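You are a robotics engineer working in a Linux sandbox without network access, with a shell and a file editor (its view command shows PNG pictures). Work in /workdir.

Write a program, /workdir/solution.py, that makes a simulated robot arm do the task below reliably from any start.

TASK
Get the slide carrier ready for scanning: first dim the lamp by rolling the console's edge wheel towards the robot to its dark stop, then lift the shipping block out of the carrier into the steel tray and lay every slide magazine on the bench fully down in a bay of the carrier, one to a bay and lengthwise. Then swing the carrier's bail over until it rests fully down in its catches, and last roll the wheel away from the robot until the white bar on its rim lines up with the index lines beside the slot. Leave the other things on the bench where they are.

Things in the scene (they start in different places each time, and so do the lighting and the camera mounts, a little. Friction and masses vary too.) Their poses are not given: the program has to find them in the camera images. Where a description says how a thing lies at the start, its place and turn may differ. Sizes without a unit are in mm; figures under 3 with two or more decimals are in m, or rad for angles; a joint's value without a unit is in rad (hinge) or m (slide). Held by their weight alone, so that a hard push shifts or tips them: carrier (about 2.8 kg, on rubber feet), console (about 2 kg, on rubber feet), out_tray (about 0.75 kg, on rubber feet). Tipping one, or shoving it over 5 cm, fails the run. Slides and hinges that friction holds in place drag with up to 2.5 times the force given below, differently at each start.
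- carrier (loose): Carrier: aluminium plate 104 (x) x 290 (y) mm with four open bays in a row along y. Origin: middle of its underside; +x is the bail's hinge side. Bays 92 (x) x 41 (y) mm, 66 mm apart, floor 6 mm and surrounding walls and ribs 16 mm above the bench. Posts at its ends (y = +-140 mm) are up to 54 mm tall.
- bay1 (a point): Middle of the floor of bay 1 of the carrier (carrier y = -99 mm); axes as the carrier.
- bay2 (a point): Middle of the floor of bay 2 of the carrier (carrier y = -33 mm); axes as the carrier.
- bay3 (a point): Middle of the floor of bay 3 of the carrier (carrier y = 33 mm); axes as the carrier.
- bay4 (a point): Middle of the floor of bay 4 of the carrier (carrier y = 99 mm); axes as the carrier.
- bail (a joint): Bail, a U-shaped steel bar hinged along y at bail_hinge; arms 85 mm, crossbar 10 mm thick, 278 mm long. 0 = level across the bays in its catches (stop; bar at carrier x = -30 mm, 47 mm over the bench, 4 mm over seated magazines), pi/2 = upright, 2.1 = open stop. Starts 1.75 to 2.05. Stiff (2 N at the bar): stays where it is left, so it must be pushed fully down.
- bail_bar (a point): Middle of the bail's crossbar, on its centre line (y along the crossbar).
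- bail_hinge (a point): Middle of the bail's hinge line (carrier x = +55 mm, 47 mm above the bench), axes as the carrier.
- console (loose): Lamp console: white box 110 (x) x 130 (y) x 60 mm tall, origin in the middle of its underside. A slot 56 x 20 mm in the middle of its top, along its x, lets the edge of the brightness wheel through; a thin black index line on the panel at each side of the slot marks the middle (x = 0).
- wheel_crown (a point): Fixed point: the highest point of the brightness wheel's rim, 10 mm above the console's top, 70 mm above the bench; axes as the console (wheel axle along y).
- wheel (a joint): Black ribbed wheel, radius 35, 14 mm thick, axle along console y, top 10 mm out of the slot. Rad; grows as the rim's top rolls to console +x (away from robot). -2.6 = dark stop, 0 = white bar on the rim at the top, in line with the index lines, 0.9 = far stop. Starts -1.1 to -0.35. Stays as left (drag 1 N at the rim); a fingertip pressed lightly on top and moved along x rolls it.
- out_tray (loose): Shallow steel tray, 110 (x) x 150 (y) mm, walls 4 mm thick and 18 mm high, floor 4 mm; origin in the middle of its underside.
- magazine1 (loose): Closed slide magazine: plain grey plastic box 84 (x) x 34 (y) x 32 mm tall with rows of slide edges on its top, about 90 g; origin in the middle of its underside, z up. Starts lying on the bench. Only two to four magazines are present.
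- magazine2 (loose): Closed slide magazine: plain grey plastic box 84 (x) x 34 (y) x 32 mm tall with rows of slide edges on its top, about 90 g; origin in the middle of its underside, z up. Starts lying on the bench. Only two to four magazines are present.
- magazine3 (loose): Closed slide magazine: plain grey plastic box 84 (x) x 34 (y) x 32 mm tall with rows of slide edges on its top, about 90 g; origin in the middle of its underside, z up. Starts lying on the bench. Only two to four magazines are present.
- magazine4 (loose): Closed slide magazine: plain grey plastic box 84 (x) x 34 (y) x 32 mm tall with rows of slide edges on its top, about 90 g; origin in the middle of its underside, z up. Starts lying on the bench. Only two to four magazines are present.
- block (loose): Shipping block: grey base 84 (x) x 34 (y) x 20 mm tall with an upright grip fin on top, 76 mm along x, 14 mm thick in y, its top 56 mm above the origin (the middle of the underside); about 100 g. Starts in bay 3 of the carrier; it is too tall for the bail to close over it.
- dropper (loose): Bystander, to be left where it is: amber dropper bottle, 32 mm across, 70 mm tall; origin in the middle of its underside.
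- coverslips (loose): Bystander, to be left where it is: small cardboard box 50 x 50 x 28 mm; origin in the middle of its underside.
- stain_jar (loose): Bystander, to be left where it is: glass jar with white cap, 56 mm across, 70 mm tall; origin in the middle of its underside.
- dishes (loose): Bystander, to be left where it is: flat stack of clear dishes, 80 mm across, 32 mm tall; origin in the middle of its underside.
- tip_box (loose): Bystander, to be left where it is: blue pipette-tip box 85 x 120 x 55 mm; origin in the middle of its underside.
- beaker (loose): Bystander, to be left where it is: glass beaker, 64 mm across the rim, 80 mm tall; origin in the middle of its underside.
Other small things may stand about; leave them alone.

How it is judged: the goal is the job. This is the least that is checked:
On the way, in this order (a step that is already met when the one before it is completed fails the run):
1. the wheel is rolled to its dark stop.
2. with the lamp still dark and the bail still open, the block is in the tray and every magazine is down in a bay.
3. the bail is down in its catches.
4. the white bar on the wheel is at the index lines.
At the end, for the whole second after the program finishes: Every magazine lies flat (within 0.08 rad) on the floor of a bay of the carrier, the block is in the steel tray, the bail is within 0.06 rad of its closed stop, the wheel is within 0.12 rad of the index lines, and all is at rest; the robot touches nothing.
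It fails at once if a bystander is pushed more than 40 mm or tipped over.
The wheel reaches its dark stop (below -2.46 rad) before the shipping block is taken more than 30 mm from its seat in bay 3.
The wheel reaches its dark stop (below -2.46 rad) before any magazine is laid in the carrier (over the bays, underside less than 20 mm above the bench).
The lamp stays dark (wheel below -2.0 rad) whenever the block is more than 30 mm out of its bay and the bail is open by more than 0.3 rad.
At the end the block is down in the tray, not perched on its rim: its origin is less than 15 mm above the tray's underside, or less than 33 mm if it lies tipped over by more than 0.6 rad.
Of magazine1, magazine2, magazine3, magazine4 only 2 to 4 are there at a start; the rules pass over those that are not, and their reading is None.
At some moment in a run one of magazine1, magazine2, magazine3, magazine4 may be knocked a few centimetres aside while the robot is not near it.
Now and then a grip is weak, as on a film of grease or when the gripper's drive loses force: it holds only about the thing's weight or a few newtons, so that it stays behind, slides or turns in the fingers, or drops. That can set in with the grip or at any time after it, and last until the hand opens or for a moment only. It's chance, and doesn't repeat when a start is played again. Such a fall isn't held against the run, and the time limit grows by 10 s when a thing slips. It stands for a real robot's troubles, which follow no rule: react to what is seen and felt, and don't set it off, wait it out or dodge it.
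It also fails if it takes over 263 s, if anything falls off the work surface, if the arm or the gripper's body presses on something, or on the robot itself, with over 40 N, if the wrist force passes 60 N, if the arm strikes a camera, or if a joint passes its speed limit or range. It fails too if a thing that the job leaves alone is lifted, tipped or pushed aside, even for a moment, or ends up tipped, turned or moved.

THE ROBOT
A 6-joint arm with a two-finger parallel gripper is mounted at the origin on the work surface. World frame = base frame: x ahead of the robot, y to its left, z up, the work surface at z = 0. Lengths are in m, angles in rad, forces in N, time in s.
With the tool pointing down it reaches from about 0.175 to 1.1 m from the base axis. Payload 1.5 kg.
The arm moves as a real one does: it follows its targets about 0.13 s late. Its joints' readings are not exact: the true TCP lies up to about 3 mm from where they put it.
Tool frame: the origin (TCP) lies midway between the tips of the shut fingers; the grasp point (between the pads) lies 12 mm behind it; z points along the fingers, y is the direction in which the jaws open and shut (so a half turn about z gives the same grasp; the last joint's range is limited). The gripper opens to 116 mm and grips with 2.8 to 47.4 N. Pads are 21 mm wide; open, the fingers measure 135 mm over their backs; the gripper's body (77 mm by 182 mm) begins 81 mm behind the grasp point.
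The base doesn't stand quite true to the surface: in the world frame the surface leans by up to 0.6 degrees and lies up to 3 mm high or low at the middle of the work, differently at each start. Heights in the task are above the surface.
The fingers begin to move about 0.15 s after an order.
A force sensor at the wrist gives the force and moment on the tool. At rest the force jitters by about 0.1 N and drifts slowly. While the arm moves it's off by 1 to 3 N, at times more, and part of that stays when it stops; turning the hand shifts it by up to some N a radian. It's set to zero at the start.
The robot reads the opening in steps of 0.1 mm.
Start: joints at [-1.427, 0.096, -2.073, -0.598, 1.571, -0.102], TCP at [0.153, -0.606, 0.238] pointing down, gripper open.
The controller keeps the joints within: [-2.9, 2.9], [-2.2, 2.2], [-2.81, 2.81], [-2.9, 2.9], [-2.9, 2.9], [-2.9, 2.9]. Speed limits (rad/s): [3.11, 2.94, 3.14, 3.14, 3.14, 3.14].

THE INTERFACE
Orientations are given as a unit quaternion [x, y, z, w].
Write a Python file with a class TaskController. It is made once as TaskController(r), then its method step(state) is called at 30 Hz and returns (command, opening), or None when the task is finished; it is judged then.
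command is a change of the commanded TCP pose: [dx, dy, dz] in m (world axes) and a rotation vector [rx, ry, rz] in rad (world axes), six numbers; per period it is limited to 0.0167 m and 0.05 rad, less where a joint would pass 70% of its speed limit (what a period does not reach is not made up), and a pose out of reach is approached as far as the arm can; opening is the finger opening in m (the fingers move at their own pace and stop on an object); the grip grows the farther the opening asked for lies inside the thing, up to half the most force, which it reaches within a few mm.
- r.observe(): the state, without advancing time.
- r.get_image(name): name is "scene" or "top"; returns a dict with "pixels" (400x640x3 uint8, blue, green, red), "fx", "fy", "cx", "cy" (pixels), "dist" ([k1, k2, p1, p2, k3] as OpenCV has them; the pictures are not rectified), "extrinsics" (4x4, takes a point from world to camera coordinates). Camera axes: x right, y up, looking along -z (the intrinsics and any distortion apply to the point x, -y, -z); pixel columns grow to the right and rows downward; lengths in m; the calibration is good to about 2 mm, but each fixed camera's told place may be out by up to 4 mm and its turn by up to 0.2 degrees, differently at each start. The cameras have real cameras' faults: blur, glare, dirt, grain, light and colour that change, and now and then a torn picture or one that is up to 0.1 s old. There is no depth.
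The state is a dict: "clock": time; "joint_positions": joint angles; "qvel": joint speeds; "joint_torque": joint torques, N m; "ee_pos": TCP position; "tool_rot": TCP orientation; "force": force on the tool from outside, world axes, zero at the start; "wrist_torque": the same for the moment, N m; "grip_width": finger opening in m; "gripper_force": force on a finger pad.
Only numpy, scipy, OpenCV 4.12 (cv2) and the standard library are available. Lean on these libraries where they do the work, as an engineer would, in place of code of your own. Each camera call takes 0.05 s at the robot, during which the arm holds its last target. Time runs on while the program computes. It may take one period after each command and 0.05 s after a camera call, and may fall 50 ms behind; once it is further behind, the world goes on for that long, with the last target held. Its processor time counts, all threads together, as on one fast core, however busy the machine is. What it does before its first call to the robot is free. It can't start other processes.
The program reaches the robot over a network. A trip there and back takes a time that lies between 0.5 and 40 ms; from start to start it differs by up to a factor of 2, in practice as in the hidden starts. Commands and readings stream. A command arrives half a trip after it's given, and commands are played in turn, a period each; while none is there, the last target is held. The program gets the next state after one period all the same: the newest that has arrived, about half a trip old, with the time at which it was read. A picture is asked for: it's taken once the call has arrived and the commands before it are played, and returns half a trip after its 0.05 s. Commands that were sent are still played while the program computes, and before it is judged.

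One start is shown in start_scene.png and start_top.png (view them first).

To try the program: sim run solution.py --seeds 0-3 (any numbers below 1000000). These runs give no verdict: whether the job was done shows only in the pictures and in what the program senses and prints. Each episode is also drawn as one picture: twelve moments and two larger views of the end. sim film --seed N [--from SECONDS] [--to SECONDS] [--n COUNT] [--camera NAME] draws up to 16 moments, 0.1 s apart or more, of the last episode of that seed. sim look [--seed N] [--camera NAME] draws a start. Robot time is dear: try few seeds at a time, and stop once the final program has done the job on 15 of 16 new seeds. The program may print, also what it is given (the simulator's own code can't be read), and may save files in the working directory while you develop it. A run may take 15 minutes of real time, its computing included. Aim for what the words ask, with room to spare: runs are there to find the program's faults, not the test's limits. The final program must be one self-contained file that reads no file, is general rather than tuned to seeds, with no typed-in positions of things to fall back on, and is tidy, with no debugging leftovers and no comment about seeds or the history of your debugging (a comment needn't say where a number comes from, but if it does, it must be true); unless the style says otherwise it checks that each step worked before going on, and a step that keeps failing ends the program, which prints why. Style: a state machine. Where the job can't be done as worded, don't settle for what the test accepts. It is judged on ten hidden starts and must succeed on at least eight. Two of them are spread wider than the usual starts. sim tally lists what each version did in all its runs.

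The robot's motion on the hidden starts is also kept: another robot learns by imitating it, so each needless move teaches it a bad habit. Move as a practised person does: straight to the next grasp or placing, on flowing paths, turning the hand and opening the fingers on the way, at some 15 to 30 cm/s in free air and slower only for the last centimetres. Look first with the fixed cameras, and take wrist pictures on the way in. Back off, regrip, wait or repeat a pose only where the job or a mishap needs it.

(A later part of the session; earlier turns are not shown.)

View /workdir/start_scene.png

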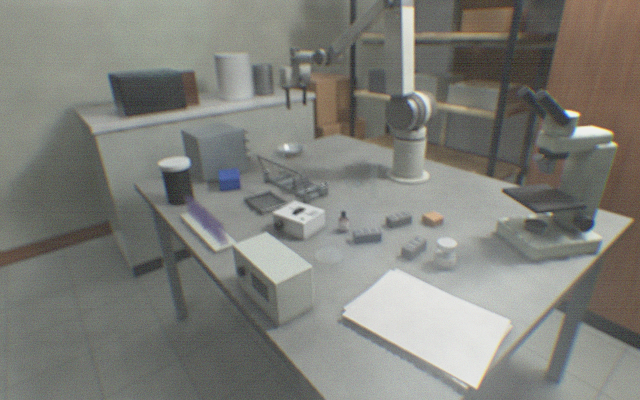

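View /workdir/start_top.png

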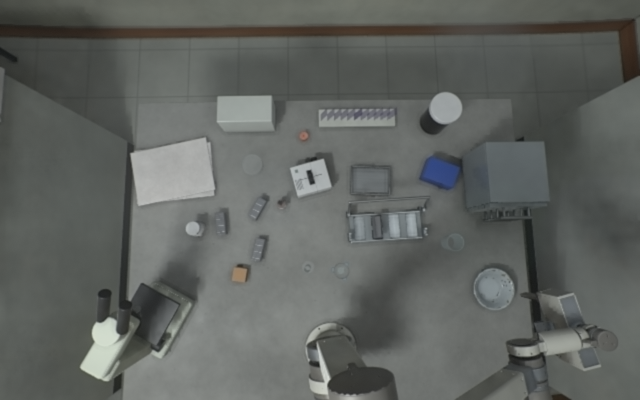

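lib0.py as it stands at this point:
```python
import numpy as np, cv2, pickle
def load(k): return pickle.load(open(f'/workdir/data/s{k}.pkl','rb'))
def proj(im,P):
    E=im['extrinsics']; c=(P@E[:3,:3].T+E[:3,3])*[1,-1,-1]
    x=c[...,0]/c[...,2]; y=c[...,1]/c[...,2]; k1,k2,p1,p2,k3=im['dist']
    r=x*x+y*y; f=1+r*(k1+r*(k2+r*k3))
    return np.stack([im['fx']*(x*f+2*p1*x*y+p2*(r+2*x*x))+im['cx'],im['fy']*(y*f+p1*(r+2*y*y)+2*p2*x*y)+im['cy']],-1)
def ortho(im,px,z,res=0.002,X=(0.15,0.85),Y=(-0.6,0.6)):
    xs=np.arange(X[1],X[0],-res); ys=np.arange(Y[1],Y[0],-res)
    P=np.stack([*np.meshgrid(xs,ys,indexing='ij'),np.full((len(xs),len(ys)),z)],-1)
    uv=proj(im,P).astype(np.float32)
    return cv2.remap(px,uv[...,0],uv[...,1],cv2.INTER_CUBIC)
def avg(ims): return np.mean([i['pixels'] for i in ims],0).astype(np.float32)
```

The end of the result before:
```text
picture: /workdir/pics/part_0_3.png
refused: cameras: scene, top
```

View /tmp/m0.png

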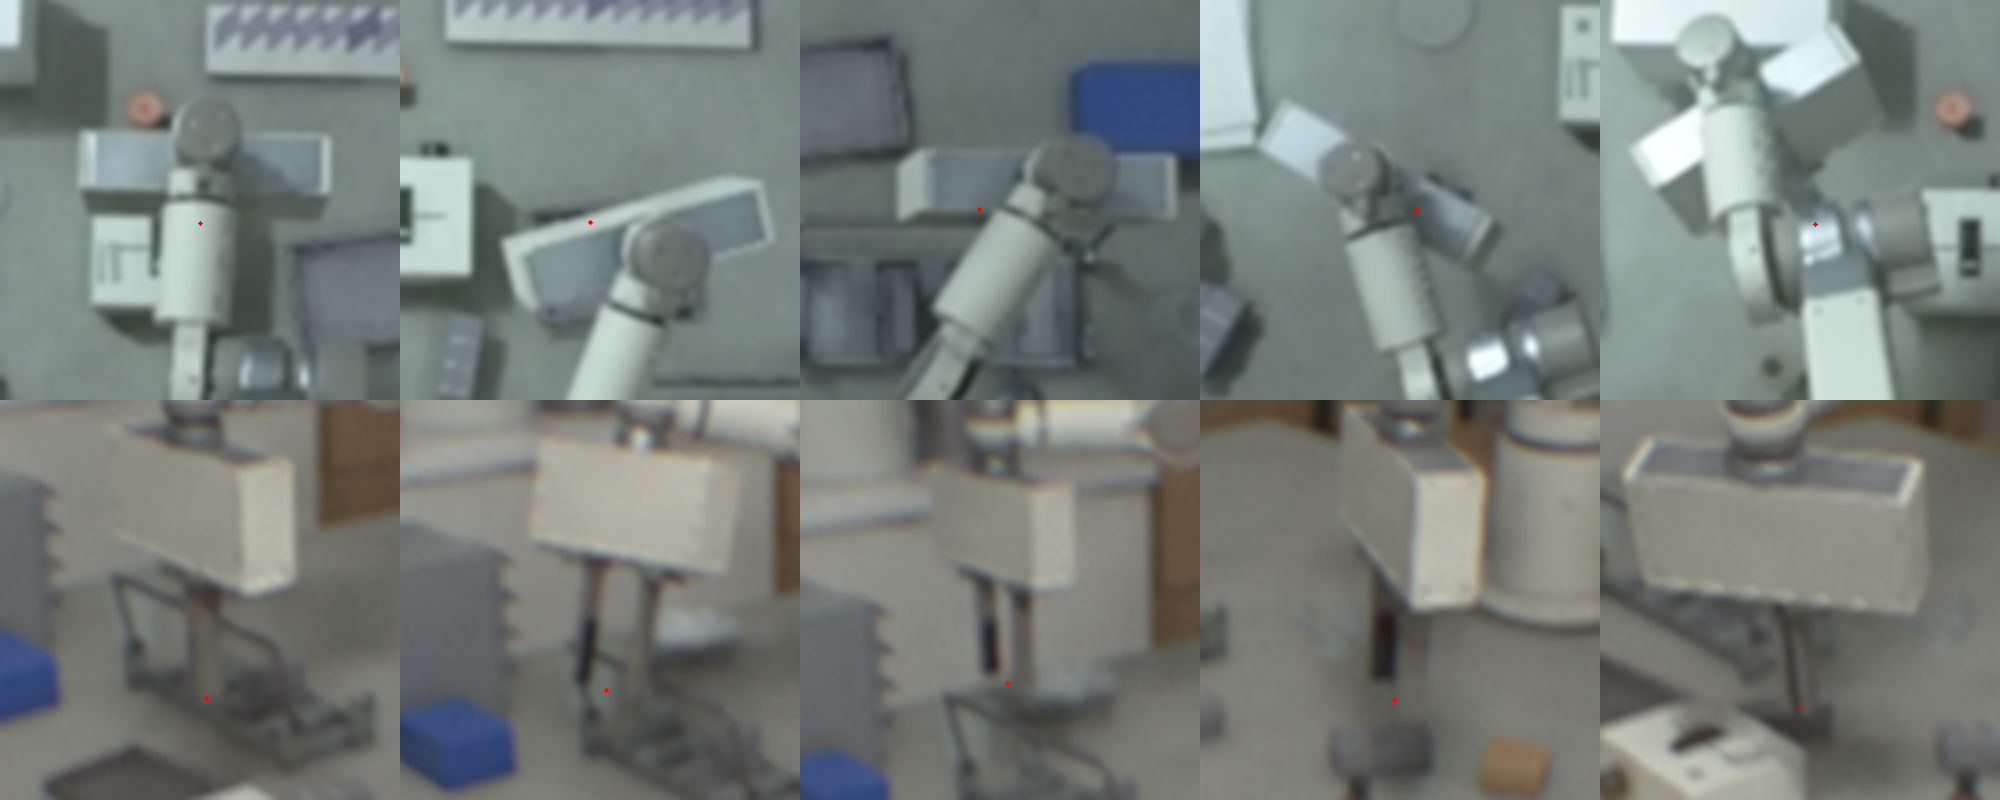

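```bash
cd /workdir; cat > kin.py <<'E'
from lib0 import *
from scipy.optimize import least_squares
from scipy.spatial.transform import Rotation as R
np.set_printoptions(precision=4,suppress=True,linewidth=200)
log,ims=pickle.load(open('logs/p2.pkl','rb'))
Q=np.array([l['joint_positions'] for l in log]);P=np.array([l['ee_pos'] for l in log]);Rt=R.from_quat([l['tool_rot'] for l in log])
z=Rt.apply([0,0,1])
Pl=R.from_euler('z',-Q[:,0]).apply(P); zl=R.from_euler('z',-Q[:,0]).apply(z)
a=Q[:,1];b=Q[:,1]-Q[:,2]
for sg in (1,-1):
  c=b+sg*Q[:,3]
  def f(v):
    h,r0,l1,l2,l3,lt,y0,o1,o2,o3=v
    return (np.c_[r0+l1*np.sin(a+o1)+l2*np.sin(b+o2)+l3*np.sin(c+o3),y0+0*a,h+l1*np.cos(a+o1)+l2*np.cos(b+o2)+l3*np.cos(c+o3)]+lt*zl-Pl).ravel()
  s=least_squares(f,[.25,0,.5,.5,.15,.25,0,0,0,0]); print(sg,s.x,np.abs(s.fun).max())
E
python3 kin.py
cat > v1.py <<'E'
from lib0 import *
import time
def merge(ims):
    a=np.array([i['pixels'] for i in ims],np.float32); m=a.mean((1,2,3),keepdims=True); a*=np.median(m)/m
    return np.median(a,0)
RES=0.003; C=np.array([0.5,0.0]); 
def plan(im,img,z,n):
    g=(np.arange(n)-(n-1)/2)*RES
    P=np.stack([*np.meshgrid(g+C[0],g+C[1],indexing='ij'),np.full((n,n),z)],-1)
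    uv=proj(im,P).astype(np.float32); return cv2.remap(img,uv[...,0],uv[...,1],cv2.INTER_LINEAR,borderMode=cv2.BORDER_REPLICATE)
def rect(a,b,z,cx=0,cy=0): return [('x',cx,cy+s*b/2,a,z) for s in(-1,1)]+[('y',cx+s*a/2,cy,b,z) for s in(-1,1)]
def search(im,img,segs,yaws,z,n=400):
    L=np.log(plan(im,img.mean(2),z,n)+10); best=np.full((n,n),-9,np.float32); by=np.zeros((n,n),np.float32)
    gx=cv2.Sobel(L,-1,0,1)/8; gy=cv2.Sobel(L,-1,1,0)/8
    m=np.sqrt(gx*gx+gy*gy+0.02**2); gx/=m; gy/=m
    for t in yaws:
        c,s=np.cos(t),np.sin(t); u=gx*c+gy*s; v=gy*c-gx*s; e=u*u-v*v
        K=np.zeros((121,121),np.float32)
        for ax,x,y,l,_ in segs:
            k=np.linspace(-l/2+.004,l/2-.004,int(l/0.001)); X=x+(k if ax=='x' else 0*k); Y=y+(k if ax=='y' else 0*k)
            np.add.at(K,(np.round((X*c-Y*s)/RES).astype(int)+60,np.round((X*s+Y*c)/RES).astype(int)+60),1 if ax=='y' else -1)
        S=cv2.filter2D(e,-1,K/np.abs(K).sum()); by[S>best]=t; best=np.maximum(best,S)
    i,j=np.unravel_index(best.argmax(),best.shape)
    return np.array([C[0]+(i-(n-1)/2)*RES,C[1]+(j-(n-1)/2)*RES,by[i,j]]),best.max()
if __name__=='__main__':
  car=[('y',s*.049,0,.27,0) for s in(-1,1)]+[('y',s*.055,0,.27,0) for s in(-1,1)]+[('y',s*.045,0,.27,0) for s in(-1,1)]+[('x',0,b+s*.0205,.09,0) for b in(-.099,-.033,.033,.099) for s in(-1,1)]*2
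  out={}
  for k in range(24):
    d=load(k); img=merge(d['top']); t=time.time()
    a=search(d['top'][0],img,car,np.arange(-.3,.3,.02),0.016); b=search(d['top'][0],img,rect(.11,.13,0)+rect(.056,.02,0)*2,np.arange(-.5,.5,.04),0.06); c=search(d['top'][0],img,rect(.11,.15,0)+rect(.102,.142,0),np.arange(-.5,.5,.04),0.016)
    print(k,*[f'{p.round(3)} {s:.2f}' for p,s in (a,b,c)],round(time.time()-t,2)); out[k]=(a[0],b[0],c[0])
  pickle.dump(out,open('logs/coarse.pkl','wb'))
E
python3 v1.py
```

```text
1 [ 0.287  -0.      0.4728  0.4937  0.1685  0.2413  0.0639  0.      0.      0.    ] 2.9047236838053436e-11
-1 [ 0.2798  0.0175  0.4406  0.6992  0.1542  0.2424  0.0639  0.038  -0.3589  1.455 ] 0.012201069894462568
0 [ 0.492 -0.23   0.12 ] 0.72 [ 0.672 -0.038 -0.26 ] 0.94 [ 0.666 -0.232 -0.02 ] 0.73 0.53
1 [ 0.528 -0.146 -0.12 ] 0.70 [ 0.646  0.128 -0.3  ] 0.93 [ 0.522 -0.206 -0.14 ] 0.77 0.5
2 [ 0.46  -0.212 -0.08 ] 0.54 [ 0.637  0.106 -0.22 ] 0.97 [ 0.918  0.29  -0.02 ] 0.75 0.49
3 [ 0.414 -0.239  0.04 ] 0.57 [0.648 0.064 0.02 ] 0.94 [0.913 0.356 0.02 ] 0.75 0.52
4 [ 0.522 -0.248 -0.1  ] 0.75 [0.652 0.158 0.06 ] 0.88 [ 0.514 -0.31  -0.1  ] 0.81 0.53
5 [ 0.454 -0.116 -0.08 ] 0.60 [ 0.621  0.13  -0.18 ] 0.95 [ 0.91   0.287 -0.02 ] 0.72 0.51
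6 [ 0.486 -0.182 -0.04 ] 0.74 [0.646 0.068 0.22 ] 0.94 [ 0.484 -0.244 -0.06 ] 0.73 0.51
7 [ 0.456 -0.272 -0.06 ] 0.61 [ 0.652  0.092 -0.14 ] 0.97 [ 0.454 -0.332 -0.06 ] 0.76 0.52
8 [ 0.448 -0.046  0.06 ] 0.79 [ 0.624  0.092 -0.14 ] 0.96 [ 0.45  -0.086  0.06 ] 0.79 0.54
9 [ 0.48  -0.134  0.06 ] 0.56 [ 0.624  0.092 -0.26 ] 0.92 [ 0.66 -0.17  0.1 ] 0.67 0.5
10 [ 0.418 -0.214 -0.1  ] 0.76 [ 0.64   0.086 -0.26 ] 0.93 [ 0.412 -0.274 -0.1  ] 0.78 0.52
11 [ 0.418 -0.25  -0.12 ] 0.53 [0.652 0.104 0.02 ] 0.88 [0.904 0.356 0.02 ] 0.66 0.52
12 [ 0.448 -0.094 -0.1  ] 0.65 [0.658 0.122 0.02 ] 0.95 [ 0.66  -0.154 -0.02 ] 0.80 0.5
13 [ 0.466 -0.202 -0.06 ] 0.64 [0.66 0.13 0.18] 0.97 [ 0.468 -0.14  -0.06 ] 0.74 0.52
14 [ 0.492 -0.2    0.1  ] 0.70 [ 0.637  0.104 -0.26 ] 0.97 [ 0.643 -0.202  0.02 ] 0.80 0.5
15 [ 0.424 -0.178 -0.1  ] 0.74 [0.628 0.158 0.26 ] 0.95 [ 0.42  -0.224 -0.1  ] 0.80 0.5
16 [ 0.432 -0.292 -0.04 ] 0.78 [0.621 0.112 0.1  ] 0.96 [ 0.43 -0.34 -0.06] 0.82 0.51
17 [ 0.42  -0.226 -0.04 ] 0.61 [0.646 0.068 0.06 ] 0.96 [ 0.904  0.292 -0.02 ] 0.74 0.51
18 [ 0.522 -0.19  -0.1  ] 0.65 [0.637 0.07  0.14 ] 0.88 [ 0.516 -0.232 -0.1  ] 0.76 0.51
19 [ 0.406 -0.239 -0.12 ] 0.72 [ 0.634  0.128 -0.06 ] 0.97 [ 0.412 -0.182 -0.1  ] 0.85 0.5
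20 [ 0.472 -0.134  0.   ] 0.75 [ 0.648  0.088 -0.14 ] 0.94 [ 0.472 -0.178 -0.02 ] 0.80 0.51
21 [ 0.46  -0.212 -0.1  ] 0.50 [0.631 0.17  0.22 ] 0.93 [ 0.916  0.292 -0.02 ] 0.75 0.51
22 [ 0.492 -0.242  0.04 ] 0.56 [ 0.621  0.098 -0.3  ] 0.97 [ 0.672 -0.17   0.1  ] 0.75 0.51
23 [ 0.43  -0.064 -0.1  ] 0.80 [ 0.648  0.088 -0.1  ] 0.96 [ 0.438 -0.005 -0.1  ] 0.78 0.54
```

```bash
cd /workdir; cat > mean.py <<'E'
from v1 import *
from scipy.optimize import minimize
out=pickle.load(open('logs/coarse.pkl','rb'))
def patch(im,img,p,z,res,hx,hy):
    xs=np.arange(hx,-hx,-res); ys=np.arange(hy,-hy,-res); X,Y=np.meshgrid(xs,ys,indexing='ij'); c,s=np.cos(p[2]),np.sin(p[2])
    uv=proj(im,np.stack([p[0]+X*c-Y*s,p[1]+X*s+Y*c,0*X+z],-1)).astype(np.float32)
    return cv2.remap(img,uv[...,0],uv[...,1],cv2.INTER_CUBIC)
D=[load(k) for k in range(24)]; I=[merge(d['top']) for d in D]
P=[out[k][0].copy() for k in range(24)]
def nz(a):
    a=a.mean(2); a=a-cv2.GaussianBlur(a,(0,0),6); return (a-a.mean())/a.std()
for it in range(3):
    M=np.mean([nz(patch(d['top'][0],i,p,.016,.002,.06,.125)) for d,i,p in zip(D,I,P)],0)
    for k in range(24):
        P[k]=minimize(lambda p:-(nz(patch(D[k]['top'][0],I[k],p,.016,.002,.06,.125))*M).mean(),P[k],method='Nelder-Mead',options=dict(initial_simplex=P[k]+np.r_[np.zeros((1,3)),np.diag([.003,.003,.02])],xatol=1e-4,fatol=1e-4)).x
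pickle.dump(P,open('logs/car.pkl','wb'))
def show(A):
    M=np.mean([a/np.median(a,(0,1)) for a in A],0); return ((M-.4)*200).clip(0,255).astype(np.uint8)
o=np.argsort([-p[1] for p in P])
a=show([patch(D[k]['top'][0],I[k],P[k],.016,.00025,.11,.2) for k in o[:8]]); b=show([patch(D[k]['top'][0],I[k],P[k],.016,.00025,.11,.2) for k in o[-10:]])
for m in (a,b):
  for y in range(0,1600,40): cv2.line(m,(y,0),(y,20 if y%200 else 40),(0,255,255))
  for y in range(0,880,40): cv2.line(m,(0,y),(20 if (y-40)%200 else 40,y),(0,255,255))
cv2.imwrite('/tmp/m0.png',np.vstack([a,b]))
T=[]
for k in (2,8,13,17,19,21):
    im=D[k]['scene'][0]; u=proj(im,np.r_[P[k][:2],.05]); T.append(cv2.resize(cv2.getRectSubPix(merge(D[k]['scene']),(110,80),tuple(u)) if 0 else merge(D[k]['scene'])[int(u[1])-35:int(u[1])+35,int(u[0])-55:int(u[0])+55],None,fx=8,fy=8,interpolation=cv2.INTER_CUBIC))
T=[(t-t.min())/(np.percentile(t,97)-t.min())*230 for t in T]
cv2.imwrite('/tmp/m1.png',np.vstack([np.hstack(T[i:i+2]) for i in (0,2,4)]).clip(0,255).astype(np.uint8))
E
python3 mean.py
```

View /tmp/m0.png

View /tmp/m1.png

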